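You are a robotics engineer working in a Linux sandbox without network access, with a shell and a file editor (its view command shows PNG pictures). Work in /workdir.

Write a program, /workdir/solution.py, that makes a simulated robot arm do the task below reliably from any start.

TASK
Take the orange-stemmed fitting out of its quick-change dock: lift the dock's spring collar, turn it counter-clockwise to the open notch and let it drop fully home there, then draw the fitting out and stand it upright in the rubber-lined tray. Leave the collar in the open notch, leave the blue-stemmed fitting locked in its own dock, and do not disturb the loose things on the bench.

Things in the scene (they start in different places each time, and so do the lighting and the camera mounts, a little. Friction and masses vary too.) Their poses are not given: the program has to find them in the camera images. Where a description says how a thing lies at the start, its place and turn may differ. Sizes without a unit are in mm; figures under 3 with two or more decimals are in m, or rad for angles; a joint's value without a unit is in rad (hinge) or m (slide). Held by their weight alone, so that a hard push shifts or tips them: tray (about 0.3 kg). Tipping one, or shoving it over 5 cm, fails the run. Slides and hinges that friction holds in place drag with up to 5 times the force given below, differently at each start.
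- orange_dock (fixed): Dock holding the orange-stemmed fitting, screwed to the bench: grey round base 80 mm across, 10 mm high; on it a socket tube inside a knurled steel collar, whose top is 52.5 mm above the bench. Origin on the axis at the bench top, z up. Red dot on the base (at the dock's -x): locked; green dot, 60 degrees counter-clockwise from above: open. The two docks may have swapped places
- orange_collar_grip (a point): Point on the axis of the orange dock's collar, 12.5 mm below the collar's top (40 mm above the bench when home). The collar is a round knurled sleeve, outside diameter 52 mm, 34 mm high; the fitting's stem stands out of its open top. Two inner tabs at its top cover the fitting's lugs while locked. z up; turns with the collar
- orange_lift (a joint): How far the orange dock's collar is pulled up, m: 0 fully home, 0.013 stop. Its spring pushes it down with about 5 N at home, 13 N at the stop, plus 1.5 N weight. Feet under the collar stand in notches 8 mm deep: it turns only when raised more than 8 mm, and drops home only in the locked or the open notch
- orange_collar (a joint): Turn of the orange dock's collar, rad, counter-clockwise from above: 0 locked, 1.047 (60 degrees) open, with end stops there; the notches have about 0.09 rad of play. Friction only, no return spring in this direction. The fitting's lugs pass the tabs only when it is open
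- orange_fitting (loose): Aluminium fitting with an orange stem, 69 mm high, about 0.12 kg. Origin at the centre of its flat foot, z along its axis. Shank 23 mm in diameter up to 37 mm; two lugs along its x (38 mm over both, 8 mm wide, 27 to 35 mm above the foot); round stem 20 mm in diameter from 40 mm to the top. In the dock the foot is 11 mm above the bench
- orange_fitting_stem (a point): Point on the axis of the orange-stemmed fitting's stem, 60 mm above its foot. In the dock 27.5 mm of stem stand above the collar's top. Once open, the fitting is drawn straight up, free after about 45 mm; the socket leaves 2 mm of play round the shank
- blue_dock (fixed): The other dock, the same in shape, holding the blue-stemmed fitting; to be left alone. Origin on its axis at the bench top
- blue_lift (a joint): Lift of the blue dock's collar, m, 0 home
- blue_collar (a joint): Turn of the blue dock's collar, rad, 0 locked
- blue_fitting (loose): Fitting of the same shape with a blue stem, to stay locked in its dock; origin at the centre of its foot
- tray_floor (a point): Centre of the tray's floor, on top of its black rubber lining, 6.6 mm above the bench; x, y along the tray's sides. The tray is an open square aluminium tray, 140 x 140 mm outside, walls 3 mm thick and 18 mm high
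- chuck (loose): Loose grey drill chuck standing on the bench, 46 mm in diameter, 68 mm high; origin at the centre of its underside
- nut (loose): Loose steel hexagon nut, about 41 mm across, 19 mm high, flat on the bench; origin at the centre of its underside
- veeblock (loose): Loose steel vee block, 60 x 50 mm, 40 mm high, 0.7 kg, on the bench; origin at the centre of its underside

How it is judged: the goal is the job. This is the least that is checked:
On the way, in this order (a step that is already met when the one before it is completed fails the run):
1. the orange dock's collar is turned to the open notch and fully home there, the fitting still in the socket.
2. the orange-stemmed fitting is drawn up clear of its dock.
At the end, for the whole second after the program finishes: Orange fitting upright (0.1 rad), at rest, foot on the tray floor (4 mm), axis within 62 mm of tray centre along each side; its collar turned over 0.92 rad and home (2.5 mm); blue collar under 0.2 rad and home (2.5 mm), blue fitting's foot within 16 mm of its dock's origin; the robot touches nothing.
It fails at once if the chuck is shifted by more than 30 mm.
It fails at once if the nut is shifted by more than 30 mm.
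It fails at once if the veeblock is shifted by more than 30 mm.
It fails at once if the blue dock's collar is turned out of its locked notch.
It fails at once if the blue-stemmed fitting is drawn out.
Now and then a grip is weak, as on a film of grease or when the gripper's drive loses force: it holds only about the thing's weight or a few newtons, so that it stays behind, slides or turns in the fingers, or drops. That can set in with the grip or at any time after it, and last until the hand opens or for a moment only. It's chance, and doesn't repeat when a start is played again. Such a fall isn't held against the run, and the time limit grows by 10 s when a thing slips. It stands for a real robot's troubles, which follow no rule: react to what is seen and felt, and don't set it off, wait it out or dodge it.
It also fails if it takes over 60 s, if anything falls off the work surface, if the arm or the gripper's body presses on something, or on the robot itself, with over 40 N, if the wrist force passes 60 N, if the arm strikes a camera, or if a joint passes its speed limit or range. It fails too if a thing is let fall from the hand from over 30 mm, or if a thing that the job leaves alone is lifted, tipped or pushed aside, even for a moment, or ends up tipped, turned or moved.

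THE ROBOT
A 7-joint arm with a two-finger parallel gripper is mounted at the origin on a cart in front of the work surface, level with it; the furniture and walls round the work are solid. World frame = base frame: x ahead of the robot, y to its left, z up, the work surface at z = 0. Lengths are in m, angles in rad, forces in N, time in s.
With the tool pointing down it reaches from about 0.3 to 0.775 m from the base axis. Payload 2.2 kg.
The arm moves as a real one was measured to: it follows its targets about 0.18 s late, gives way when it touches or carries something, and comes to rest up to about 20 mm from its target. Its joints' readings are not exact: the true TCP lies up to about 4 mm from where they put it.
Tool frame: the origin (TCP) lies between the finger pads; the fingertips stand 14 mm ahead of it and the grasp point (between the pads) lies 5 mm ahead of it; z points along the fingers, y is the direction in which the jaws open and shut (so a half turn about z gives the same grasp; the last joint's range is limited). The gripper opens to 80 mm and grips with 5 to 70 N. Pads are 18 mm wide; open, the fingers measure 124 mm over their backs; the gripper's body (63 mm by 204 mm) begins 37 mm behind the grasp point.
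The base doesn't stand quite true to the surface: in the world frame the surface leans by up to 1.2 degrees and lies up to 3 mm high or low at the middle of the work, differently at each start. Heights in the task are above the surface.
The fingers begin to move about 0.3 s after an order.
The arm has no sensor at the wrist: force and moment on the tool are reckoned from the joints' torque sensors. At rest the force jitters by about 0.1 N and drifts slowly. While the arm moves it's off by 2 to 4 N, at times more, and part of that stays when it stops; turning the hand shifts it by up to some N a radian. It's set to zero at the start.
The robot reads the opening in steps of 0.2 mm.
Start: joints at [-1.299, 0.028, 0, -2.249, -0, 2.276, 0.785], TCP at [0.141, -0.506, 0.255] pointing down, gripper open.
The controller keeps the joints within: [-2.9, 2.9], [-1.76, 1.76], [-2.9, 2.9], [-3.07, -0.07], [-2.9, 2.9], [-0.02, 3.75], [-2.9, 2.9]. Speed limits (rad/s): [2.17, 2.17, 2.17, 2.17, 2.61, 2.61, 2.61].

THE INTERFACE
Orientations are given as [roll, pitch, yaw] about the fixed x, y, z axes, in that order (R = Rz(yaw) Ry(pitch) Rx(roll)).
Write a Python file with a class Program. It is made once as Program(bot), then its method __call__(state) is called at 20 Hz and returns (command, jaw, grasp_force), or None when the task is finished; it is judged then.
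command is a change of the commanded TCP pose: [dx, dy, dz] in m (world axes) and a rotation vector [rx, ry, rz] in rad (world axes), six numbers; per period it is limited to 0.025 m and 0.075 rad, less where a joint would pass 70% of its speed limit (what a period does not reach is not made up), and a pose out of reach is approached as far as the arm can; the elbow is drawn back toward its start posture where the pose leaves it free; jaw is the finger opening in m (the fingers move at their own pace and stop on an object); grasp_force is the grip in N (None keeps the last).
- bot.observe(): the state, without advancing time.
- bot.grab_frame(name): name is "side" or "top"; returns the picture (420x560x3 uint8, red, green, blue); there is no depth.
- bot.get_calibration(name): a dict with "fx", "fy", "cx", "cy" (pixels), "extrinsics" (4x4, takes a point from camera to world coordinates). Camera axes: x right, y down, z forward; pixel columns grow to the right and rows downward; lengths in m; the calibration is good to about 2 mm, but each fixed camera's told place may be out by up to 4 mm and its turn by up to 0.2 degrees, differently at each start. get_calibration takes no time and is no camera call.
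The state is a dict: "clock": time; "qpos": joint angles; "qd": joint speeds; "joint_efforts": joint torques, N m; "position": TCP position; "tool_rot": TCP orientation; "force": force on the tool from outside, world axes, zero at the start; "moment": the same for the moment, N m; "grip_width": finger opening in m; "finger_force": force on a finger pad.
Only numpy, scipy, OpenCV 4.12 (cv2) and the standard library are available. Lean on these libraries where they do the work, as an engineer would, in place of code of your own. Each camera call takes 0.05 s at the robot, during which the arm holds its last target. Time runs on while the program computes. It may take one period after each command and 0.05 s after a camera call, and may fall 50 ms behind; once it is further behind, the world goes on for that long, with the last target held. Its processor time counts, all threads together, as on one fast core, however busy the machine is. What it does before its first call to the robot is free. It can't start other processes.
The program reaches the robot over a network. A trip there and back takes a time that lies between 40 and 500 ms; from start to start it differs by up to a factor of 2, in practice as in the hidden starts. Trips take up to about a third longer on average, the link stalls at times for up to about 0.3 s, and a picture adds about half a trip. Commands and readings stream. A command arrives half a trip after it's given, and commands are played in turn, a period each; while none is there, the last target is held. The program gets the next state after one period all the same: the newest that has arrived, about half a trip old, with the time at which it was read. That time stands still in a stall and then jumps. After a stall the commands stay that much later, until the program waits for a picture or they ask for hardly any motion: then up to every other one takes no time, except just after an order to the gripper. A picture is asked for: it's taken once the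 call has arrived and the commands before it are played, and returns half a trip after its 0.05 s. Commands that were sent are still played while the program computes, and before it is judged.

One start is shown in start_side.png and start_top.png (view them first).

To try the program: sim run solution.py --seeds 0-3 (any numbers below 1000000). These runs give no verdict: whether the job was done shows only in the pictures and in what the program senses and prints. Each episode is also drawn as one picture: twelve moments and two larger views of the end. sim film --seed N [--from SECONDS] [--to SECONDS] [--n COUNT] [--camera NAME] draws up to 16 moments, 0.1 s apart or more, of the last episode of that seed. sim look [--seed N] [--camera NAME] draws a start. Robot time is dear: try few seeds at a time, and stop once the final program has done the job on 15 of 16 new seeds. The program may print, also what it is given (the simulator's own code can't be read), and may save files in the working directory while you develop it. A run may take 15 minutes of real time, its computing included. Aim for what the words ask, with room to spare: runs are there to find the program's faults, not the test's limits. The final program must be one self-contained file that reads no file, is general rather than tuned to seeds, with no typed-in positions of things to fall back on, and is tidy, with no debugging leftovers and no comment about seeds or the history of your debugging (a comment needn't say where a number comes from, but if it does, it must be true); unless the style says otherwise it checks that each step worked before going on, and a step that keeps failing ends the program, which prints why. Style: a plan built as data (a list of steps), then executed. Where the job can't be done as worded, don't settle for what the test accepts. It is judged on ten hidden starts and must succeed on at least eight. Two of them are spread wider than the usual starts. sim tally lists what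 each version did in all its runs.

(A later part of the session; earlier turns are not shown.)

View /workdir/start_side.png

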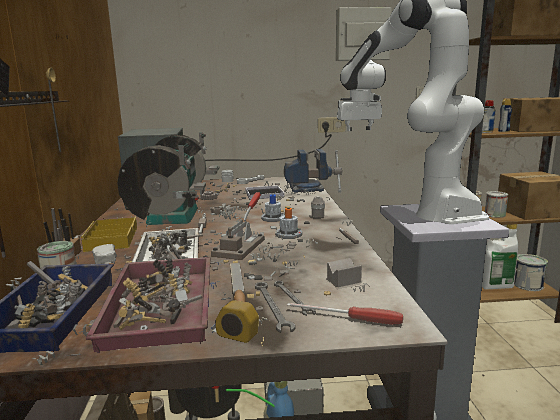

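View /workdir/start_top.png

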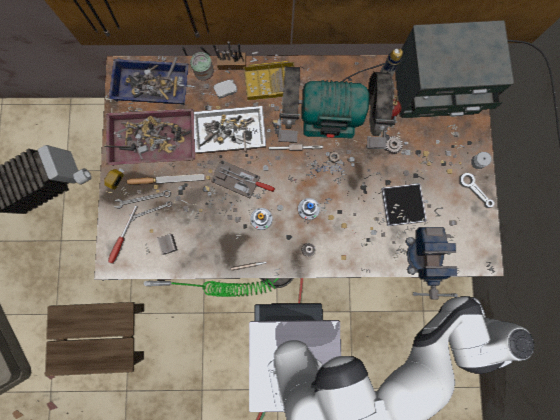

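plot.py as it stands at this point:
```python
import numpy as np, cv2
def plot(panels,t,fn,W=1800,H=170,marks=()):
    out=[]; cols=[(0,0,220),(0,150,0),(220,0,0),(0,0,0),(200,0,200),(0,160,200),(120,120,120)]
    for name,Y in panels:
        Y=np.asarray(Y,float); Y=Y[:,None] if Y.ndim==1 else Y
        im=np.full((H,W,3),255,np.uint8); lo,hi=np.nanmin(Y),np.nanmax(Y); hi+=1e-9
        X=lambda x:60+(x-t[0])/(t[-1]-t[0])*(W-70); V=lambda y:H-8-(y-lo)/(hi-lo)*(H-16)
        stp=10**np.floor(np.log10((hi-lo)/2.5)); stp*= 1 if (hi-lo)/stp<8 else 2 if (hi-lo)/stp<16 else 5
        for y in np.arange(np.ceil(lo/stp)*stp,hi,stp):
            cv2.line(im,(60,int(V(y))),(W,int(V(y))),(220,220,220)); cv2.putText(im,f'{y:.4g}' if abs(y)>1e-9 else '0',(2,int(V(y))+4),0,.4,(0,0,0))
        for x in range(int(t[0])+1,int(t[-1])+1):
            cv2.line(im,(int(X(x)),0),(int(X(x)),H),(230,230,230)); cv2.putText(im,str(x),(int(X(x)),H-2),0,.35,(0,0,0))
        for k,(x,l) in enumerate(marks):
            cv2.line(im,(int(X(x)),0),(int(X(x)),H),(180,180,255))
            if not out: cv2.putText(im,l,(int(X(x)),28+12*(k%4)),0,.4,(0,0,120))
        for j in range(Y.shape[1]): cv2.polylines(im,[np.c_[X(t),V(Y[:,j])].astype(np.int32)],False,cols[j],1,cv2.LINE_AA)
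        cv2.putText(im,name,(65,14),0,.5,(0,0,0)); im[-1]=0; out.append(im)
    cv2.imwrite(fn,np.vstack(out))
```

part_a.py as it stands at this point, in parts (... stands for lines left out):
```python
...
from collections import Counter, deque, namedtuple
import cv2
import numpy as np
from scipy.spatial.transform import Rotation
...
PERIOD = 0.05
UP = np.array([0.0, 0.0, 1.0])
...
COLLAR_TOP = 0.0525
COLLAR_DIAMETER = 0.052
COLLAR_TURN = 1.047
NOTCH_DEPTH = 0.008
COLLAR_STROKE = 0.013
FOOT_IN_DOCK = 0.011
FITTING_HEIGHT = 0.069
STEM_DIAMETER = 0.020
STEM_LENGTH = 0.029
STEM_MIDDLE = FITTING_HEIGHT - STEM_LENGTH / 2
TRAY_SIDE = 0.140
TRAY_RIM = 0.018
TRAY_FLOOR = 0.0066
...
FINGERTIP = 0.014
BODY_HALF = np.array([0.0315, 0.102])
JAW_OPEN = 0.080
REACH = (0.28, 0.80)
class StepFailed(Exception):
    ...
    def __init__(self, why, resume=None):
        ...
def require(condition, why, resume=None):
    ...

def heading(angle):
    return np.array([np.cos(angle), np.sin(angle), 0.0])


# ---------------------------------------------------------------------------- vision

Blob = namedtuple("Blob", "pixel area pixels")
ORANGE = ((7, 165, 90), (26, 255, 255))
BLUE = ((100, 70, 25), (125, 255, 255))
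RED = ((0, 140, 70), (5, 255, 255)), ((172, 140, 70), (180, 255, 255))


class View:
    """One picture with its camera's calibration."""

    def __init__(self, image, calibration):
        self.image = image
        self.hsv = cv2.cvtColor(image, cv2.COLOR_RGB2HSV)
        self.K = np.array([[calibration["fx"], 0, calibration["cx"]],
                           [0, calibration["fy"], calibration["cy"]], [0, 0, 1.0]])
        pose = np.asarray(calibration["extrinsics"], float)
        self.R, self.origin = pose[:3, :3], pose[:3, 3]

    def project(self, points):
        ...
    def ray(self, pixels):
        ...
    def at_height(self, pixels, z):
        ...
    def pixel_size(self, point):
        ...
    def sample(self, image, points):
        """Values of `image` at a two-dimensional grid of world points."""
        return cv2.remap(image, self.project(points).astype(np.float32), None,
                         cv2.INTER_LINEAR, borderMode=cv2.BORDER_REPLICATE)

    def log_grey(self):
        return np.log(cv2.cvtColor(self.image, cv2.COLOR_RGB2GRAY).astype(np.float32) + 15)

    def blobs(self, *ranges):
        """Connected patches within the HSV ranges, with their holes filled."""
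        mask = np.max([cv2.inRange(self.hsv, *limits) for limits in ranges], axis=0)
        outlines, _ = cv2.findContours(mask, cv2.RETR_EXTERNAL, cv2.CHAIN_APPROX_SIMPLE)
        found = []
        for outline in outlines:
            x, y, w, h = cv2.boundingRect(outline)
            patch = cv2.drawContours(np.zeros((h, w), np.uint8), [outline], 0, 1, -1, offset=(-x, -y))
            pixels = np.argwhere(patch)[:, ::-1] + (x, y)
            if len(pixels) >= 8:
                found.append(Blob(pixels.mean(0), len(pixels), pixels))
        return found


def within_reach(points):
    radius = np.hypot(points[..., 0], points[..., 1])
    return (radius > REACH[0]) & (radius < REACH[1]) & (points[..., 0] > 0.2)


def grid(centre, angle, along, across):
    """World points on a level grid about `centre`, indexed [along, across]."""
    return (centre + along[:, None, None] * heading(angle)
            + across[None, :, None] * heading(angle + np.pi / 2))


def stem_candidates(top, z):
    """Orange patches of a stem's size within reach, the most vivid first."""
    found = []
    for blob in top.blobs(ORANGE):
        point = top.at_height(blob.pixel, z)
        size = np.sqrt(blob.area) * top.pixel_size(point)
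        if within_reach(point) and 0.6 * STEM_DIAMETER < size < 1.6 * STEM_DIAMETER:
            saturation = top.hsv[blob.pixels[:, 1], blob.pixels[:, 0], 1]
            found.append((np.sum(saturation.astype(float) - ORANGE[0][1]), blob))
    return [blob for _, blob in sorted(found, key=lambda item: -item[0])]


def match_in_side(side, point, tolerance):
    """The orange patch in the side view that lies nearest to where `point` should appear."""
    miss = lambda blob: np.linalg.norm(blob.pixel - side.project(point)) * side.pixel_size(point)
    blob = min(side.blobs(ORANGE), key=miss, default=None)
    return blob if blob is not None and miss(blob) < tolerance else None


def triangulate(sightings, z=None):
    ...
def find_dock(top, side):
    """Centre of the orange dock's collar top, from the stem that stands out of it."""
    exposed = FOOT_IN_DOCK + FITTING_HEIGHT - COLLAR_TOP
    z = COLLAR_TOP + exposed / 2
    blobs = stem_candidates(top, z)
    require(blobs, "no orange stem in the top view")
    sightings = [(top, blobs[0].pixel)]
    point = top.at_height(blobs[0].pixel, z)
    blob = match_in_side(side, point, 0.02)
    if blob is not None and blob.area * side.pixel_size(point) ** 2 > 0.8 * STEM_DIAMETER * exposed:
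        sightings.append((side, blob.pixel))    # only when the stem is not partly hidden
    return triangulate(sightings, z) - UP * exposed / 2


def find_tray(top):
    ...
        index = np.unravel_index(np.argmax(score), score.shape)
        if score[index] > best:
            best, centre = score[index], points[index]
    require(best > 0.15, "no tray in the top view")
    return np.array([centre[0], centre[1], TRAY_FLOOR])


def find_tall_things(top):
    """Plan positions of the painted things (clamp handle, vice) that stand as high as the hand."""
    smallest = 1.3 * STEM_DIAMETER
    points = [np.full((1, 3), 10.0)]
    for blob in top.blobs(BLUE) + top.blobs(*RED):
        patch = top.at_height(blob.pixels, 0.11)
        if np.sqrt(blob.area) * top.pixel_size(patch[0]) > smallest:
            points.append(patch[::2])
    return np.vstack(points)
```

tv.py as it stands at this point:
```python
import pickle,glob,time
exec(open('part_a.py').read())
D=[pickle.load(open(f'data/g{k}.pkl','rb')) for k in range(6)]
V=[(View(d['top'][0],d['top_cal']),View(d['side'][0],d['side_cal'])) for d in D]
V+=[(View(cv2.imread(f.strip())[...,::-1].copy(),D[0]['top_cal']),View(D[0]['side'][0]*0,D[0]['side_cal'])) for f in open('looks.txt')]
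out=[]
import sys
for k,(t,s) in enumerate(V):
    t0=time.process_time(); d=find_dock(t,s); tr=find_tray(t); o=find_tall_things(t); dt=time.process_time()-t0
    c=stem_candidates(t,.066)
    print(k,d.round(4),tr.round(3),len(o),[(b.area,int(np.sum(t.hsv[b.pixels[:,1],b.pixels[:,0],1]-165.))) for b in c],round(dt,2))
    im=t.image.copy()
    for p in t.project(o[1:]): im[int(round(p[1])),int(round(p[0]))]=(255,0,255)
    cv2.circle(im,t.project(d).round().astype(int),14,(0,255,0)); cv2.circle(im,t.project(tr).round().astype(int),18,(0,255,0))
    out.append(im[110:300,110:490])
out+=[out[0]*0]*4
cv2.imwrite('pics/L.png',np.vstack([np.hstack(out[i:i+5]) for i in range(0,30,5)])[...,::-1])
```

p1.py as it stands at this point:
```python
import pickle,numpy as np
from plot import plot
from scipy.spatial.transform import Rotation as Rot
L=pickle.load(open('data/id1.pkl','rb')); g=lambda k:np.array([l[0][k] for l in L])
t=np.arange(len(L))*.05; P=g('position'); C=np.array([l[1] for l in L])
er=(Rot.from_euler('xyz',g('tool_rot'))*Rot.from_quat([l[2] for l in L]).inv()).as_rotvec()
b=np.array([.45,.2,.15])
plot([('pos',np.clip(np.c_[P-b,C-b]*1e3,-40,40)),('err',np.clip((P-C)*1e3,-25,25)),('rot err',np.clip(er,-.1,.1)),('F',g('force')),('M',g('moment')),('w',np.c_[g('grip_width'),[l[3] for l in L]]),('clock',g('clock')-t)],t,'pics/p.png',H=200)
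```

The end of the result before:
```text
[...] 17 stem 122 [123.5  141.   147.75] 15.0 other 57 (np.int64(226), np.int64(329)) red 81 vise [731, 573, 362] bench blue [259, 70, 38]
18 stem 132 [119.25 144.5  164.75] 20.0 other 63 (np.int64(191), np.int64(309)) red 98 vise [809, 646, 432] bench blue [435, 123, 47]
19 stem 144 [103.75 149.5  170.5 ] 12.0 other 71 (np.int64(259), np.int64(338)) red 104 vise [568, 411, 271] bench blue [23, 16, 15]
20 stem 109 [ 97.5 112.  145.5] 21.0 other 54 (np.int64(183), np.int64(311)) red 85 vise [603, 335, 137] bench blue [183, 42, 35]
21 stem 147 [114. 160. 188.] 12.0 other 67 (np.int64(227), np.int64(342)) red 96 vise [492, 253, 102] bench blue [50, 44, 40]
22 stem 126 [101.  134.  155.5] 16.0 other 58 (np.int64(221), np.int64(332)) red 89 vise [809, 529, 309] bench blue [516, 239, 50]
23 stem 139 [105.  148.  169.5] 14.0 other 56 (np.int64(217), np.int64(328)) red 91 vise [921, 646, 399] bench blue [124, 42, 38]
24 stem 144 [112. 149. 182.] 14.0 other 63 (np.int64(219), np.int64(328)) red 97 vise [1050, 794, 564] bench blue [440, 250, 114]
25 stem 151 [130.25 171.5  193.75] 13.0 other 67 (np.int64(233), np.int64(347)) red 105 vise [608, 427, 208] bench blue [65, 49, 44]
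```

```bash
cd /workdir; python3 - <<'E'
s=open('part_a.py').read()
a=s.index('Blob = namedtuple'); b=s.index('class View')
s=s[:a]+'''Blob = namedtuple("Blob", "pixel area pixels vividness")
# Glare adds white to a colour, so paints are told by hue and chroma, not by saturation.
Paint = namedtuple("Paint", "hue hue_tolerance chroma")
ORANGE = Paint(17, 10, 80)
RED = Paint(179, 7, 55)
BRIGHT_BLUE = Paint(110, 15, 60)
DARK_BLUE = Paint(110, 15, 12)


'''+s[b:]
s=s.replace('''        self.hsv = cv2.cvtColor(image, cv2.COLOR_RGB2HSV)
''','''        self.hue = cv2.cvtColor(image, cv2.COLOR_RGB2HSV)[..., 0].astype(int)
        self.chroma = np.ptp(image, axis=2).astype(int)
''')
a=s.index('    def blobs('); b=s.index('def within_reach')
s=s[:a]+'''    def blobs(self, paint):
        """Connected patches of a paint, with their holes filled."""
        hue_error = np.abs((self.hue - paint.hue + 90) % 180 - 90)
        mask = (hue_error <= paint.hue_tolerance) & (self.chroma >= paint.chroma)
        outlines, _ = cv2.findContours(mask.astype(np.uint8), cv2.RETR_EXTERNAL, cv2.CHAIN_APPROX_SIMPLE)
        found = []
        for outline in outlines:
            x, y, w, h = cv2.boundingRect(outline)
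            if w * h >= 12:
                patch = cv2.drawContours(np.zeros((h, w), np.uint8), [outline], 0, 1, -1, offset=(-x, -y))
                pixels = np.argwhere(patch)[:, ::-1] + (x, y)
                vividness = np.percentile(self.chroma[pixels[:, 1], pixels[:, 0]], 75)
                found.append(Blob(pixels.mean(0), len(pixels), pixels, vividness))
        return found


'''+s[b:]
a=s.index('def stem_candidates'); b=s.index('def match_in_side')
s=s[:a]+'''def find_stem(top, z):
    """The most vivid orange patch of a stem's size within reach."""
    def plausible(blob):
        point = top.at_height(blob.pixel, z)
        size = np.sqrt(blob.area) * top.pixel_size(point) / STEM_DIAMETER
        return within_reach(point) and 0.7 < size < 1.7 and blob.vividness > 1.3 * ORANGE.chroma

    blobs = list(filter(plausible, top.blobs(ORANGE)))
    require(blobs, "no orange stem in the top view")
    return max(blobs, key=lambda blob: blob.vividness)


'''+s[b:]
s=s.replace('''    blobs = stem_candidates(top, z)
    require(blobs, "no orange stem in the top view")
    sightings = [(top, blobs[0].pixel)]
    point = top.at_height(blobs[0].pixel, z)
''','''    stem = find_stem(top, z)
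    sightings = [(top, stem.pixel)]
    point = top.at_height(stem.pixel, z)
''')
a=s.index('def find_tall_things')
s=s[:a]+'''def find_painted(top, paint, z, min_size):
    """World points, taken to be at height z, of the larger patches of a paint."""
    points = [np.empty((0, 3))]
    for blob in top.blobs(paint):
        patch = top.at_height(blob.pixels, z)
        if np.sqrt(blob.area) * top.pixel_size(patch[0]) > min_size:
            points.append(patch[::2])
    return np.vstack(points)


def clutter(top, centre, yaws):
    """For each hand yaw, the edge contrast that the top view shows behind the open fingers."""
    log_grey = cv2.GaussianBlur(top.log_grey(), (0, 0), 1.0)
    edges = cv2.Sobel(log_grey, cv2.CV_32F, 1, 0) ** 2 + cv2.Sobel(log_grey, cv2.CV_32F, 0, 1) ** 2
    behind = np.linspace(0.060, 0.090, 10)
    across = np.linspace(-0.015, 0.015, 10)
    return np.array([top.sample(edges, grid(centre, yaw, across, np.r_[-behind, behind])).mean()
                     for yaw in yaws])
'''
open('part_a.py','w').write(s)
t=open('tv.py').read()
t=t.replace("o=find_tall_things(t)","o=np.vstack([find_painted(t,RED,.11,.02),find_painted(t,DARK_BLUE,.11,.05),find_painted(t,BRIGHT_BLUE,.07,.012)])").replace("c=stem_candidates(t,.066)","c=[find_stem(t,.066)]").replace("int(np.sum(t.hsv[b.pixels[:,1],b.pixels[:,0],1]-165.))","float(b.vividness)").replace("round(dt,2))","round(dt,2),clutter(t,d,np.radians(np.arange(0,180,20))).round(2))")
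open('tv.py','w').write(t)
E
python3 tv.py
cat > part_b.py <<'E'


# ---------------------------------------------------------------------------- motion

def pointing_down(yaw):
    return Rotation.from_euler("xyz", [np.pi, 0, yaw])


def smooth(u):
    return u * u * (3 - 2 * u)


def arc(start, end, u):
    """The point a share u along a path that swings round the robot's base."""
    radius = (1 - u) * np.hypot(*start[:2]) + u * np.hypot(*end[:2])
    azimuth = (1 - u) * np.arctan2(start[1], start[0]) + u * np.arctan2(end[1], end[0])
    return radius * heading(azimuth) + ((1 - u) * start[2] + u * end[2]) * UP


class Arm:
    """Holds the wanted TCP pose and trims the command so that the soft arm gets there.

    The motions are generators that yield once per control period.
    """

    LAG = 6             # periods from a command to the reading that shows it
    TRIM_GAIN = 2.2     # 1/s
    FREE = np.ones(6)
    LEVEL = np.array([1.0, 1, 0, 1, 1, 1])    # height is given by a contact
    HELD = np.zeros(6)                        # the hand is held by the dock

    def __init__(self, state):
        self.readings = deque([state], maxlen=8)
        self.fresh = True
        self.goal, self.goal_rotation = self.position, self.rotation
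        self.sent, self.sent_rotation = self.goal, self.goal_rotation
        self.history = deque([(self.goal, self.goal_rotation)] * (2 * self.LAG), maxlen=2 * self.LAG)
        self.trim = np.zeros(6)
        self.trimmed = self.FREE
        self.jaw, self.grip_force = JAW_OPEN, 20.0

    @property
    def state(self):
        return self.readings[-1]

    @property
    def position(self):
        return np.array(self.state["position"], float)

    @property
    def rotation(self):
        return Rotation.from_euler("xyz", self.state["tool_rot"])

    @property
    def yaw(self):
        return self.state["tool_rot"][2]

    @property
    def width(self):
        return self.state["grip_width"]

    def mean(self, key, count=3):
        return np.mean([reading[key] for reading in list(self.readings)[-count:]], axis=0)

    def rate(self, key, count=4):
        first = self.readings[max(len(self.readings) - count, 0)]
        return (np.asarray(self.state[key]) - first[key]) / max(self.state["clock"] - first["clock"], PERIOD)

    def update(self, state):
        self.fresh = state["clock"] > self.state["clock"]
        if self.fresh:
            self.readings.append(state)

    def error(self, position, rotation):
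        return np.r_[position - self.position, (rotation * self.rotation.inv()).as_rotvec()]

    def command(self):
        self.history.append((self.goal.copy(), self.goal_rotation))
        oldest, oldest_rotation = self.history[0]
        slow = (np.linalg.norm(self.goal - oldest) < 0.035
                and (self.goal_rotation * oldest_rotation.inv()).magnitude() < 0.25)
        if self.fresh and slow:
            error = np.clip(self.error(*self.history[-self.LAG]), -0.02, 0.02)
            self.trim = np.clip(self.trim + self.TRIM_GAIN * PERIOD * self.trimmed * error, -0.08, 0.08)
        shift = self.goal + self.trim[:3] - self.sent
        turn = (Rotation.from_rotvec(self.trim[3:]) * self.goal_rotation * self.sent_rotation.inv()).as_rotvec()
        shift = shift * min(1.0, 0.024 / max(np.linalg.norm(shift), 1e-9))
        turn = turn * min(1.0, 0.072 / max(np.linalg.norm(turn), 1e-9))
        self.sent = self.sent + shift
        self.sent_rotation = Rotation.from_rotvec(turn) * self.sent_rotation
        return np.r_[shift, turn], self.jaw, self.grip_force

    def tick(self):
        """One period, and more for as long as the link stalls."""
        yield
        while not self.fresh:
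            yield

    def wait(self, seconds):
        for _ in range(round(seconds / PERIOD)):
            yield from self.tick()

    def wait_until(self, condition, seconds):
        for _ in range(round(seconds / PERIOD)):
            if condition():
                return True
            yield from self.tick()
        return condition()

    def move(self, position=None, rotation=None, speed=0.25, watch=None):
        """Go smoothly to a pose at the given mean speed, calling `watch` every period."""
        start, start_rotation = self.goal, self.goal_rotation
        end = start if position is None else np.array(position, float)
        turn = np.zeros(3) if rotation is None else (rotation * start_rotation.inv()).as_rotvec()
        distance = np.linalg.norm(end - start)
        duration = max(distance / speed, 2 * np.sqrt(distance), np.linalg.norm(turn) / 0.85, 0.2)
        count = int(np.ceil(duration / PERIOD))
        for index in range(1, count + 1):
            u = smooth(index / count)
            self.goal = arc(start, end, u)
            self.goal_rotation = Rotation.from_rotvec(u * turn) * start_rotation
            yield from self.tick()
            if watch:
                watch()

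    def move_to_height(self, z, **options):
        yield from self.move(np.r_[self.goal[:2], z], **options)

    def settle(self, tolerance=0.002, seconds=2.0):
        """Wait until the trimmed axes have come to the wanted pose."""
        def there():
            error = self.error(self.goal, self.goal_rotation) * self.trimmed
            return (np.linalg.norm(error[:3]) < tolerance and np.linalg.norm(error[3:]) < 0.035
                    and np.linalg.norm(self.rate("position")) < 0.015)

        yield from self.wait_until(there, seconds)

    def stay_level_with_reading(self):
        """Give up pressing or pulling: want the height that the hand has."""
        self.goal = np.r_[self.goal[:2], self.position[2]]
        self.history.extend([(self.goal, self.goal_rotation)] * self.history.maxlen)

    def touch_down(self, lowest, speed=0.025, watch=None):
        """Descend until something bears the hand; its height there, or None below `lowest`."""
        self.trimmed = self.LEVEL
        unloaded = self.mean("force")[2]
        lead = 0.0
        while self.position[2] > lowest and lead < 0.05:
            self.goal = self.goal - UP * speed * PERIOD
            yield from self.tick()
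            if watch:
                watch()
            load = self.mean("force", 2)[2] - unloaded
            lead = self.position[2] - self.goal[2]
            stopped = abs(self.rate("position")[2]) < 0.2 * speed
            if load > 15 or (load > 6 and stopped):
                self.stay_level_with_reading()
                return self.position[2]
        self.stay_level_with_reading()
        return None

    def open(self, width, wait=True):
        self.jaw = width
        if wait:
            arrived = yield from self.wait_until(lambda: abs(self.width - width) < 0.003, 2.5)
            require(arrived, "the fingers do not reach their opening")

    def close(self, force):
        """Close the fingers until they stop; the opening that is left."""
        before = self.width
        self.jaw, self.grip_force = 0.0, force
        yield from self.wait_until(
            lambda: self.width < before - 0.002 and abs(self.rate("grip_width")) < 0.003, 2.5)
        return self.width


# ---------------------------------------------------------------------------- the job

def body_clearance(centre, yaw, obstacles):
    """Distance in plan between the gripper's body and the nearest obstacle point."""
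    offsets = obstacles - centre
    local = np.abs(np.c_[offsets @ heading(yaw), offsets @ heading(yaw + np.pi / 2)])
    return np.linalg.norm(np.maximum(local - BODY_HALF, 0), axis=1).min(initial=1.0)


class Job:
    """The steps of the plan, and what they have found out so far."""

    TRAVEL_HEIGHT = 0.20
    COLLAR_OVERLAP = 0.0125    # fingertips below the collar's top: the palm stays 6 mm above the stem
    FEELER_OPENING = 0.043     # the fingertips clear the stem and land on the collar's rim
    COLLAR_OPENING = 0.076

    def __init__(self, bot, arm):
        self.bot, self.arm = bot, arm
        self.parked = arm.position, arm.rotation

    def view(self, name):
        return View(self.bot.grab_frame(name), self.bot.get_calibration(name))

    def choose_yaw(self, centre, sweep=0.0):
        """A yaw from which the hand can turn by `sweep` at `centre`, clear of its neighbours."""
        step = np.radians(5)
        count = int(np.ceil(sweep / step)) + 1
        natural = np.arctan2(centre[1], centre[0]) - sweep / 2
        yaws = natural + step * np.arange(-18, 18 + count)
        room = np.array([min(body_clearance(centre, yaw, self.tall),
                             body_clearance(centre, yaw, self.blue_stem) + 0.02) for yaw in yaws])
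        cost = 100 * np.maximum(0.03 - room, 0) + 0.3 * clutter(self.scene, centre, yaws)
        worst = np.lib.stride_tricks.sliding_window_view(cost, count).max(axis=1)
        return yaws[np.argmin(worst + 0.05 * np.abs(yaws[:len(worst)] - natural))]

    def over_dock(self, fingertips_above_collar):
        """TCP position on the dock's axis."""
        return self.dock + UP * (FINGERTIP + fingertips_above_collar)

    def survey(self):
        self.scene = self.view("top")
        self.dock = find_dock(self.scene, self.view("side"))
        self.tray = find_tray(self.scene)
        self.tall = np.vstack([find_painted(self.scene, RED, 0.11, 0.02),
                               find_painted(self.scene, DARK_BLUE, 0.11, 0.05)])
        self.blue_stem = find_painted(self.scene, BRIGHT_BLUE, 0.07, 0.012)
        self.locked_yaw = self.choose_yaw(self.dock, COLLAR_TURN + 0.1)
        self.open_yaw = self.locked_yaw + COLLAR_TURN
        yield from self.arm.wait(0.1)

    def approach_dock(self):
        arm = self.arm
        yield from arm.open(self.FEELER_OPENING, wait=False)
        yield from arm.move(np.r_[self.dock[:2], self.TRAVEL_HEIGHT], pointing_down(self.open_yaw), speed=0.32)
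        yield from arm.move(self.over_dock(0.045))
        yield from arm.settle(0.003)
        require(np.linalg.norm(arm.goal - arm.position) < 0.008, "the hand does not get over the dock")

    def feel_collar(self, from_height):
        """Height of the collar's top, felt with the fingertips either side of the stem."""
        arm = self.arm
        arm.trimmed = arm.FREE
        yield from arm.move(self.over_dock(from_height), speed=0.05)
        yield from arm.open(self.FEELER_OPENING)
        yield from arm.settle(0.003, 0.6)
        height = yield from arm.touch_down(self.over_dock(-0.015)[2])
        require(height is not None, "the fingertips miss the collar's top")
        return height - FINGERTIP

    def measure_dock_height(self):
        top = yield from self.feel_collar(0.016)
        require(abs(top - self.dock[2]) < 0.014, "the collar's top is not where the cameras put it")
        self.dock[2] = top
        self.collar_raised = 0.0

    def straddle_and_grip(self, yaw, force):
        """Grip the collar; the hand gives way sideways, which shows the axis along the jaws."""
        arm = self.arm
        arm.trimmed = arm.FREE
        yield from arm.open(self.COLLAR_OPENING, wait=False)
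        yield from arm.move(rotation=pointing_down(yaw))
        yield from arm.open(self.COLLAR_OPENING)
        unloaded = arm.mean("force")[2]
        clear = lambda: require(arm.mean("force")[2] - unloaded < 12, "the hand strikes something beside the collar")
        yield from arm.move(self.over_dock(self.collar_raised - self.COLLAR_OVERLAP), speed=0.04, watch=clear)
        yield from arm.settle(0.0015, 1.5)
        clear()
        self.unloaded = arm.mean("force")[2]
        arm.trimmed = arm.HELD
        width = yield from arm.close(force)
        require(abs(width - COLLAR_DIAMETER) < 0.004, "the fingers are not on the collar")
        yield from arm.wait(0.1)
        jaw_axis = heading(yaw + np.pi / 2)
        return jaw_axis, arm.position @ jaw_axis

    def centre_on_collar(self):
        yield from self.arm.move(self.over_dock(0.004))
        axis, along = self.first_pinch = yield from self.straddle_and_grip(self.open_yaw, 50)
        self.dock += axis * (along - self.dock @ axis)
        self.arm.goal = np.r_[self.dock[:2], self.arm.goal[2]]
        yield from self.arm.open(self.COLLAR_OPENING)

    def grip_collar(self):
        arm = self.arm
        second_pinch = yield from self.straddle_and_grip(self.locked_yaw, 70)
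        axes, alongs = zip(self.first_pinch, second_pinch)
        self.dock[:2] = np.linalg.solve(np.array(axes)[:, :2], alongs)
        arm.goal = np.r_[arm.position[:2], arm.goal[2]]
        self.home_height = arm.position[2] - self.collar_raised

    def collar_lift(self):
        return self.arm.position[2] - self.home_height

    def collar_pull(self):
        return self.unloaded - self.arm.mean("force")[2]

    def check_collar_held(self):
        require(abs(self.arm.width - COLLAR_DIAMETER) < 0.004 and self.collar_lift() < COLLAR_STROKE + 0.006,
                "the collar has slipped from the fingers")

    def lift_collar(self):
        arm = self.arm
        for _ in range(60):
            arm.goal = arm.goal + UP * 0.025 * PERIOD
            yield from arm.tick()
            self.check_collar_held()
            if self.collar_lift() > COLLAR_STROKE - 0.0015 or self.collar_pull() > 32:
                break
        yield from arm.wait(0.3)
        self.check_collar_held()
        require(self.collar_lift() > NOTCH_DEPTH + 0.002, "the collar does not come up")
        require(self.collar_pull() > 6, "the collar has stayed behind")

    def turn_collar(self):
        arm = self.arm
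        start = arm.rotation
        for _ in range(int((COLLAR_TURN + 0.3) / 0.03)):
            arm.goal_rotation = Rotation.from_rotvec(UP * 0.03) * arm.goal_rotation
            yield from arm.tick()
            self.check_collar_held()
        yield from arm.wait(0.6)
        arm.goal_rotation = Rotation.from_rotvec(UP * -0.15) * arm.goal_rotation

    def seat_collar(self):
        arm = self.arm
        yield from arm.move_to_height(self.home_height - 0.012, speed=0.035)
        yield from arm.wait(0.5)
        arm.stay_level_with_reading()
        arm.goal_rotation = pointing_down(arm.yaw)
        yield from arm.open(self.COLLAR_OPENING)

    def check_collar_home(self):
        arm = self.arm
        arm.trimmed = arm.FREE
        yield from arm.move(self.over_dock(0.014), pointing_down(self.open_yaw), speed=0.06)
        yield from arm.settle(0.005)
        self.collar_raised = (yield from self.feel_collar(0.014)) - self.dock[2]
        print("raised", self.collar_raised)
        require(self.collar_raised < 0.002, "the collar is not home")

    def grip_stem(self):
        arm = self.arm
        arm.trimmed = arm.FREE
        yield from arm.move(self.over_dock(0.003))
        yield from arm.settle(0.002, 1.5)
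        self.unloaded = arm.mean("force")[2]
        arm.trimmed = arm.HELD
        yield from arm.close(50)
        self.check_fitting_held()
        self.foot_below_tcp = arm.position[2] - (self.dock[2] - COLLAR_TOP + FOOT_IN_DOCK)

    def check_fitting_held(self):
        require(abs(self.arm.width - STEM_DIAMETER) < 0.004, "the fitting is not in the fingers")

    def draw_fitting(self):
        arm = self.arm
        def watch():
            self.check_fitting_held()
            require(self.collar_pull() < 20, "the fitting is held back")
        arm.trimmed = arm.LEVEL
        yield from arm.move_to_height(arm.goal[2] + 0.06, speed=0.04, watch=watch)
        arm.trimmed = arm.FREE
        yield from arm.move_to_height(0.105 + self.foot_below_tcp, watch=watch)

    def carry_fitting(self):
        arm = self.arm
        yaw = self.choose_yaw(self.tray)
        yield from arm.move(np.r_[self.tray[:2], arm.goal[2]], pointing_down(yaw), watch=self.check_fitting_held)

    def stand_fitting(self):
        arm = self.arm
        standing = self.tray[2] + self.dock[2] - COLLAR_TOP + self.foot_below_tcp
        yield from arm.move_to_height(standing + 0.025, watch=self.check_fitting_held)
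        yield from arm.settle(0.005, 0.8)
        height = yield from arm.touch_down(standing - 0.015, watch=self.check_fitting_held)
        print("stand", height, standing)
        require(height is not None, "no floor")
        yield from arm.wait(0.2)
        yield from arm.open(0.06)
        arm.trimmed = arm.FREE
        yield from arm.move_to_height(self.TRAVEL_HEIGHT)
        yield from arm.wait(0.4)


Step = namedtuple("Step", "name action on_failure")
PLAN = [Step(f.__name__, f, None) for f in (Job.survey, Job.approach_dock, Job.measure_dock_height, Job.centre_on_collar,
        Job.grip_collar, Job.lift_collar, Job.turn_collar, Job.seat_collar, Job.check_collar_home, Job.grip_stem,
        Job.draw_fitting, Job.carry_fitting, Job.stand_fitting)]


class Program:
    def __init__(self, bot):
        self.arm = Arm(bot.observe())
        self.job = Job(bot, self.arm)
        self.run = self.execute(PLAN)

    def execute(self, plan):
        for step in plan:
            self.step = step
            try:
                yield from step.action(self.job)
                print(f"{self.arm.state['clock']:.1f} {step.name}", self.job.dock.round(4))
            except StepFailed as failure:
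                print(step.name, failure)
                yield from self.arm.wait(1)
                return

    def __call__(self, state):
        self.arm.update(state)
        try:
            next(self.run)
        except StopIteration:
            return None
        return self.arm.command()
E
cat > devtail.py <<'E'

import pickle, os
_Base=Program
class Program(_Base):
    def __init__(s,bot):
        s.log=[]; s.frames=[]
        class B:
            def observe(_): return bot.observe()
            def get_calibration(_,n): return bot.get_calibration(n)
            def grab_frame(_,n):
                im=bot.grab_frame(n); s.frames.append((n,im,bot.get_calibration(n))); return im
        s.fn=f'/workdir/logs/{len(os.listdir("/workdir/logs"))}.pkl'; print(s.fn); s.dump()
        super().__init__(B())
    def dump(s): pickle.dump((s.log,s.frames),open(s.fn,'wb'))
    def __call__(s,st):
        r=super().__call__(st); a=s.arm
        s.log.append(dict(st,goal=a.goal.copy(),grot=a.goal_rotation.as_quat(),sent=a.sent.copy(),srot=a.sent_rotation.as_quat(),jaw=a.jaw,step=s.step.name))
        if r is None or len(s.log)%40==0: s.dump()
        return r
E
cat > pl.py <<'E'
import pickle,sys,numpy as np
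from plot import plot
from scipy.spatial.transform import Rotation as Rot
L,_=pickle.load(open(f'logs/{sys.argv[1]}.pkl','rb'))
a,b=(float(sys.argv[2]),float(sys.argv[3])) if len(sys.argv)>2 else (0,99)
L=[l for l in L if a<=l['clock']<=b]; g=lambda k:np.array([l[k] for l in L])
t=g('clock'); P=g('position'); R=Rot.from_euler('xyz',g('tool_rot'))
er=(R*Rot.from_quat(g('grot')).inv()).as_rotvec()
m=[(L[i]['clock'],L[i]['step']) for i in range(1,len(L)) if L[i]['step']!=L[i-1]['step']]
plot([('z meas goal sent',np.clip(np.c_[P[:,2],g('goal')[:,2],g('sent')[:,2]]*1e3,0,115)),('pos-goal',np.clip((P-g('goal'))*1e3,-12,12)),('sent-pos',np.clip((g('sent')-P)*1e3,-35,35)),('rot err',np.clip(er,-.1,.1)),('yaw',np.c_[g('tool_rot')[:,2],Rot.from_quat(g('srot')).as_euler('xyz')[:,2]]),('F',g('force')),('Mz',g('moment')[:,2]),('w, ff',np.c_[g('grip_width')*1e3,g('jaw')*1e3,g('finger_force')])],t,'pics/p.png',H=185,marks=m)
E
mkdir -p logs; cat part_a.py part_b.py devtail.py > dev.py; sim run dev.py --seeds 0; python3 pl.py 0
```

View /workdir/pics/p.png

View /workdir/pics/L.png

```text
0 [0.4539 0.2109 0.0501] [ 0.415 -0.247  0.007] 978 [(31, 186.5)] 0.59 [0.17 0.06 0.12 0.15 0.05 0.15 0.03 0.05 0.22]
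1 [0.5279 0.3718 0.054 ] [ 0.51  -0.23   0.007] 1149 [(33, 205.0)] 0.53 [0.07 0.06 0.06 0.25 0.34 0.12 0.19 0.08 0.08]
2 [ 0.5973 -0.0325  0.0525] [ 0.588 -0.354  0.007] 545 [(32, 204.25)] 0.53 [0.01 0.03 0.04 0.07 0.03 0.03 0.06 0.09 0.05]
3 [ 0.5539 -0.0246  0.0532] [ 0.61  -0.339  0.007] 1173 [(31, 185.0)] 0.56 [0.22 0.08 0.04 0.04 0.05 0.05 0.04 0.02 0.1 ]
4 [0.4335 0.2389 0.0535] [ 0.492 -0.286  0.007] 1548 [(29, 161.0)] 0.56 [0.17 0.28 0.42 0.11 0.16 0.08 0.17 0.08 0.1 ]
5 [ 0.5167 -0.0768  0.051 ] [ 0.505 -0.283  0.007] 3806 [(27, 160.5)] 0.59 [0.44 0.16 0.05 0.03 0.04 0.03 0.04 0.03 0.04]
6 [0.5196 0.1411 0.0525] [ 0.624 -0.292  0.007] 785 [(30, 190.0)] 0.51 [0.02 0.15 0.25 0.14 0.08 0.03 0.08 0.03 0.03]
7 [0.4164 0.2944 0.0525] [ 0.546 -0.312  0.007] 1135 [(30, 187.5)] 0.52 [0.24 0.46 0.21 0.04 0.03 0.09 0.28 0.15 0.09]
8 [ 0.4596 -0.1477  0.0525] [ 0.587 -0.321  0.007] 1215 [(29, 161.0)] 0.53 [0.02 0.04 0.06 0.26 0.3  0.06 0.01 0.03 0.03]
9 [ 0.524  -0.0143  0.0525] [ 0.63  -0.258  0.007] 806 [(30, 179.75)] 0.55 [0.03 0.07 0.03 0.19 0.2  0.02 0.02 0.06 0.05]
10 [ 0.4743 -0.1236  0.0525] [ 0.588 -0.255  0.007] 1063 [(33, 203.0)] 0.51 [0.03 0.51 1.07 0.11 0.03 0.05 0.06 0.04 0.03]
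11 [0.4736 0.2148 0.0525] [ 0.489 -0.243  0.007] 812 [(29, 140.0)] 0.54 [0.03 0.01 0.07 0.11 0.06 0.13 0.13 0.09 0.06]
12 [ 0.5923 -0.1461  0.0525] [ 0.411 -0.156  0.007] 1253 [(28, 160.75)] 0.54 [0.12 0.24 0.2  0.05 0.05 0.6  0.3  0.03 0.05]
13 [0.4547 0.0624 0.0525] [ 0.552 -0.303  0.007] 324 [(26, 143.5)] 0.46 [0.04 0.03 0.02 0.01 0.02 0.02 0.04 0.05 0.04]
14 [ 0.5275 -0.168   0.0525] [ 0.523 -0.355  0.007] 876 [(30, 197.75)] 0.49 [0.07 0.04 0.05 0.1  0.03 0.03 0.02 0.02 0.07]
15 [ 0.4869 -0.1064  0.0525] [ 0.595 -0.296  0.007] 1258 [(30, 166.75)] 0.54 [0.03 0.15 0.15 0.04 0.03 0.04 0.04 0.03 0.03]
16 [ 0.5337 -0.1557  0.0525] [ 0.549 -0.372  0.007] 617 [(30, 178.25)] 0.53 [0.16 0.07 0.04 0.11 0.06 0.03 0.01 0.08 0.43]
17 [0.415  0.1085 0.0525] [ 0.526 -0.394  0.007] 1050 [(29, 147.0)] 0.55 [0.42 0.11 0.02 0.05 0.28 0.29 0.02 0.09 0.16]
18 [ 0.5471 -0.1089  0.0525] [ 0.6   -0.3    0.007] 1387 [(29, 158.0)] 0.53 [0.03 0.03 0.03 0.03 0.03 0.05 0.31 0.61 0.03]
19 [0.4861 0.2785 0.0525] [ 0.628 -0.229  0.007] 563 [(30, 170.5)] 0.54 [0.36 0.06 0.03 0.04 0.13 0.09 0.06 0.32 0.45]
20 [ 0.6364 -0.1326  0.0525] [ 0.458 -0.22   0.007] 870 [(28, 140.5)] 0.61 [0.21 0.08 0.04 0.3  0.21 0.08 0.11 0.08 0.15]
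21 [0.5463 0.0197 0.0525] [ 0.542 -0.368  0.007] 500 [(30, 186.5)] 0.58 [0.04 0.03 0.03 0.06 0.09 0.1  0.12 0.13 0.02]
22 [0.4515 0.1114 0.0525] [ 0.526 -0.24   0.007] 1312 [(30, 155.0)] 0.56 [0.33 0.16 0.1  0.03 0.02 0.03 0.02 0.02 0.45]
23 [ 0.6321 -0.1215  0.0525] [ 0.569 -0.338  0.007] 1157 [(27, 169.5)] 0.51 [0.18 0.12 0.05 0.12 0.09 0.05 0.06 0.08 0.23]
24 [0.5294 0.2847 0.0525] [ 0.582 -0.205  0.007] 2377 [(30, 180.0)] 0.53 [0.05 0.05 0.11 0.05 0.06 0.14 0.17 0.07 0.08]
25 [0.4514 0.129  0.0525] [ 0.471 -0.261  0.007] 893 [(32, 190.0)] 0.53 [0.08 0.26 0.17 0.05 0.03 0.01 0.01 0.02 0.03]
seed 0: ran (40.83 s, 0.36 s of it while the program computed)
  peaks (forces smoothed over 0.04 s; joint_speed as a share of its limit): {'wrist_N': 21.94, 'joint_speed': 0.42}
  printed:
    /workdir/logs/0.pkl
    0.7 survey [0.5279 0.3718 0.054 ]
    5.4 approach_dock [0.5279 0.3718 0.054 ]
    7.4 measure_dock_height [0.5279 0.3718 0.0579]
    11.5 centre_on_collar [0.5293 0.3699 0.0579]
    14.1 grip_collar [0.5274 0.3685 0.0579]
    16.4 lift_collar [0.5274 0.3685 0.0579]
    19.4 turn_collar [0.5274 0.3685 0.0579]
    22.5 seat_collar [0.5274 0.3685 0.0579]
    raised 3.8449281752103714e-05
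    27.1 check_collar_home [0.5274 0.3685 0.0579]
    29.6 grip_stem [0.5274 0.3685 0.0579]
    31.7 draw_fitting [0.5274 0.3685 0.0579]
    34.2 carry_fitting [0.5274 0.3685 0.0579]
    stand 0.07024667918854122 0.07170631273489322
    39.4 stand_fitting [0.5274 0.3685 0.0579]
seed 0 drawn, picture: /workdir/pics/film_8_0.png
1 run
```

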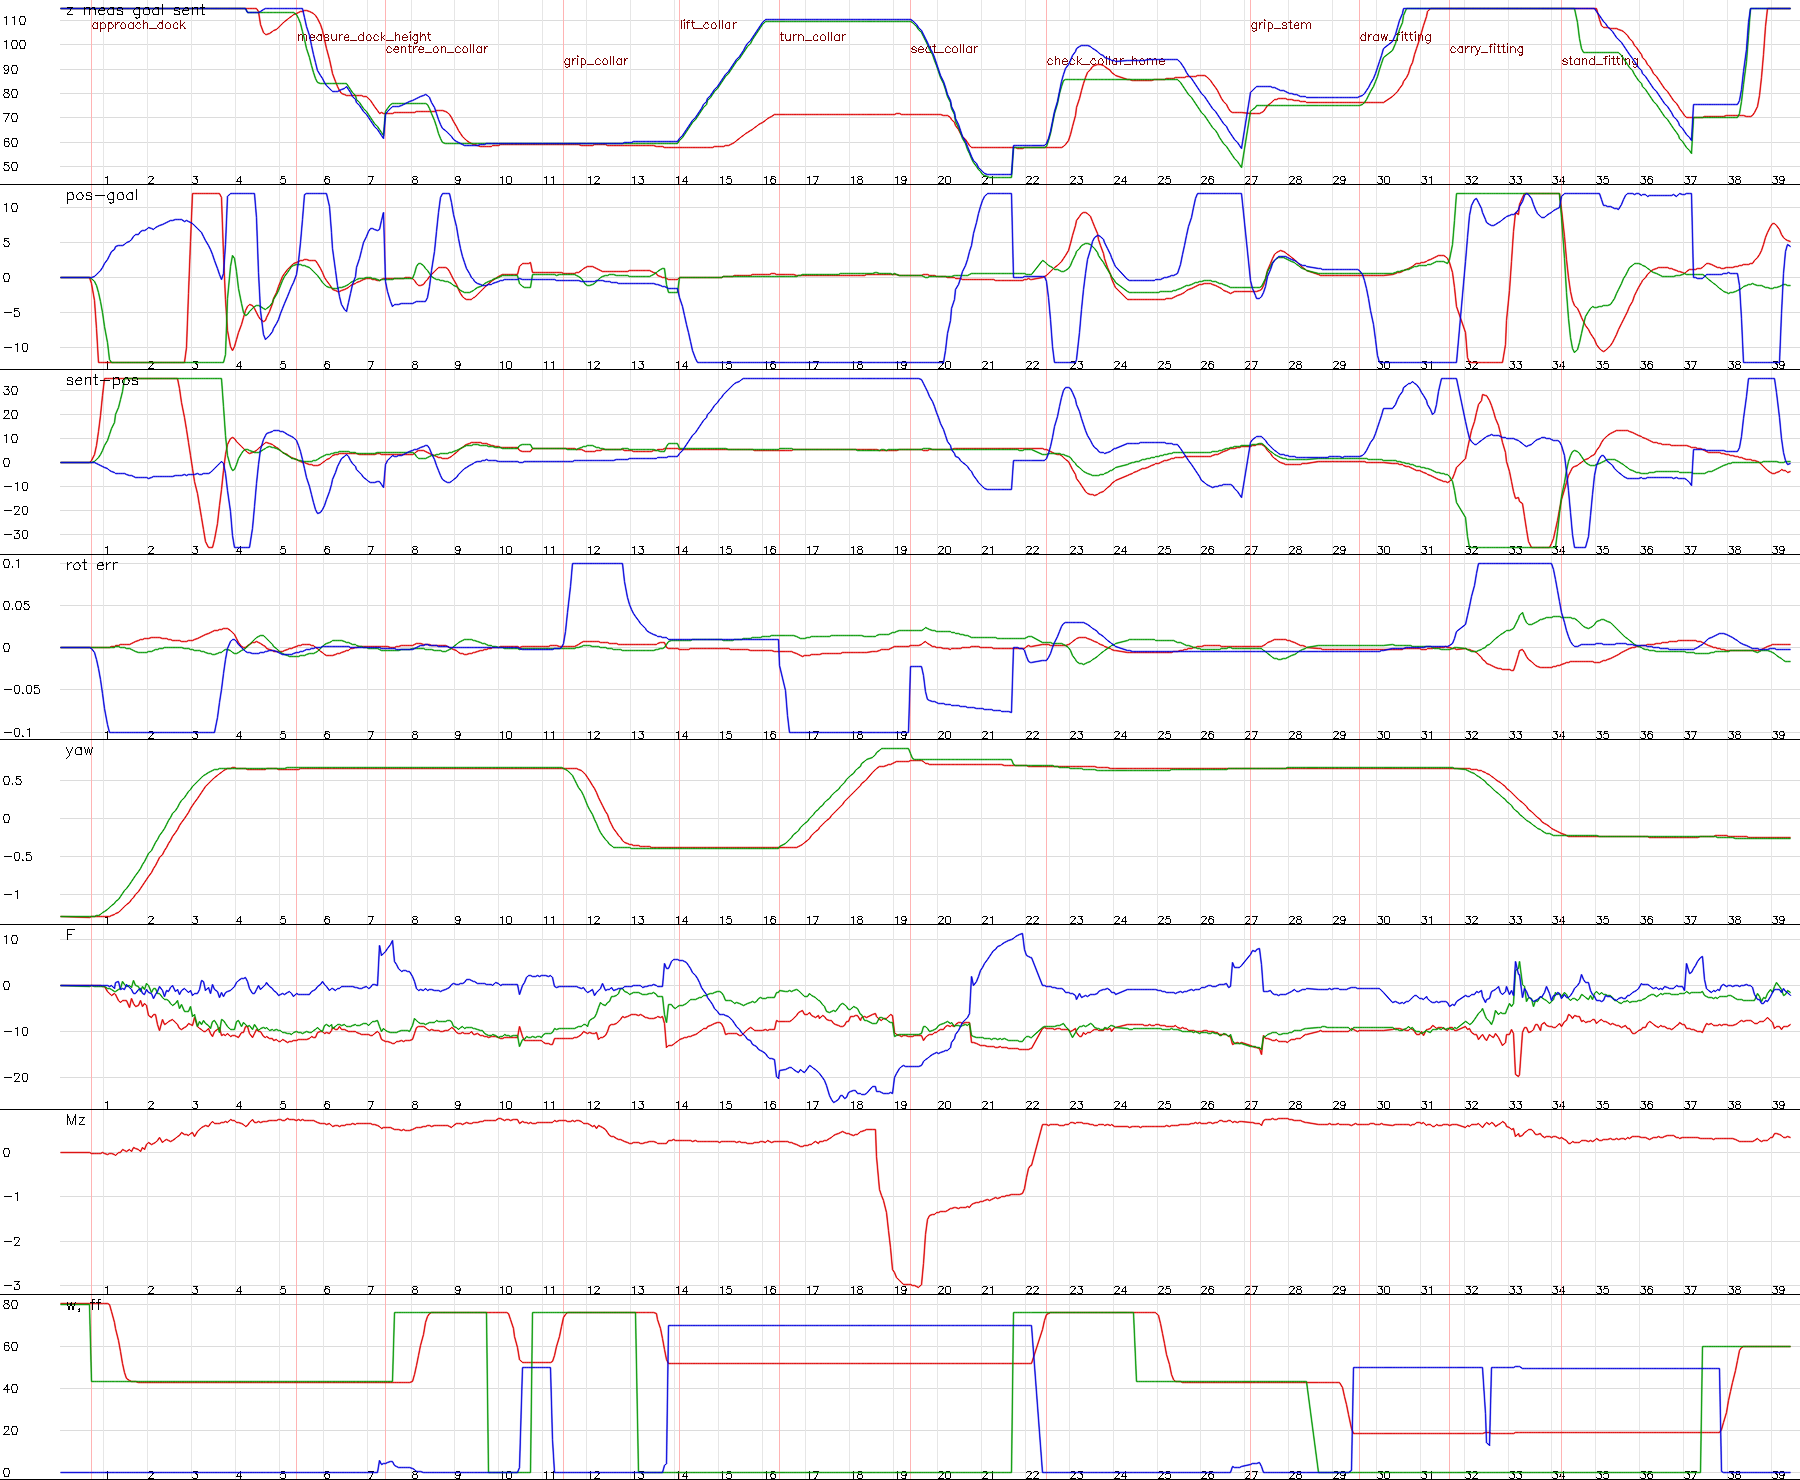

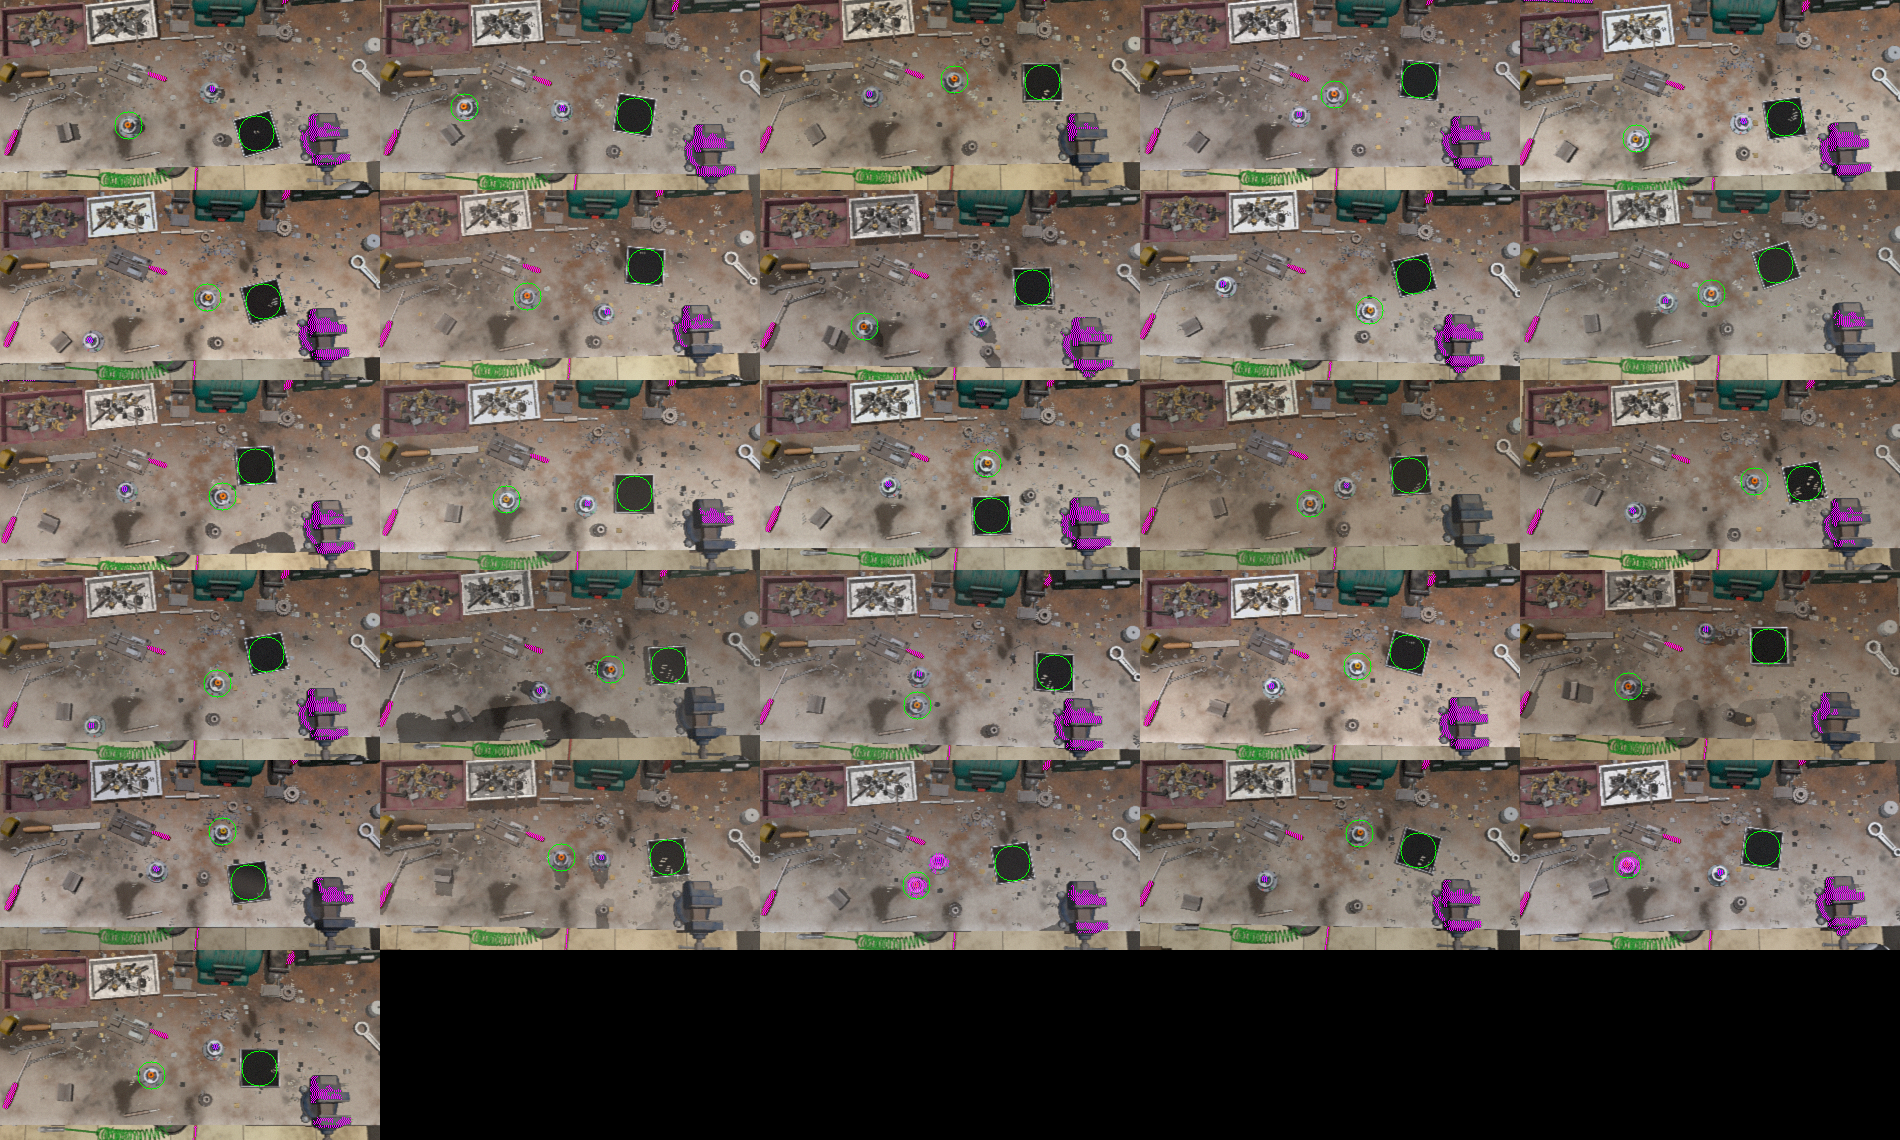

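```bash
cd /workdir; sim film --seed 0 --from 32 --to 34.5 --n 12 --camera side
```

View /workdir/pics/film_8_0.png

```text
picture: /workdir/pics/part_0_0.png
```

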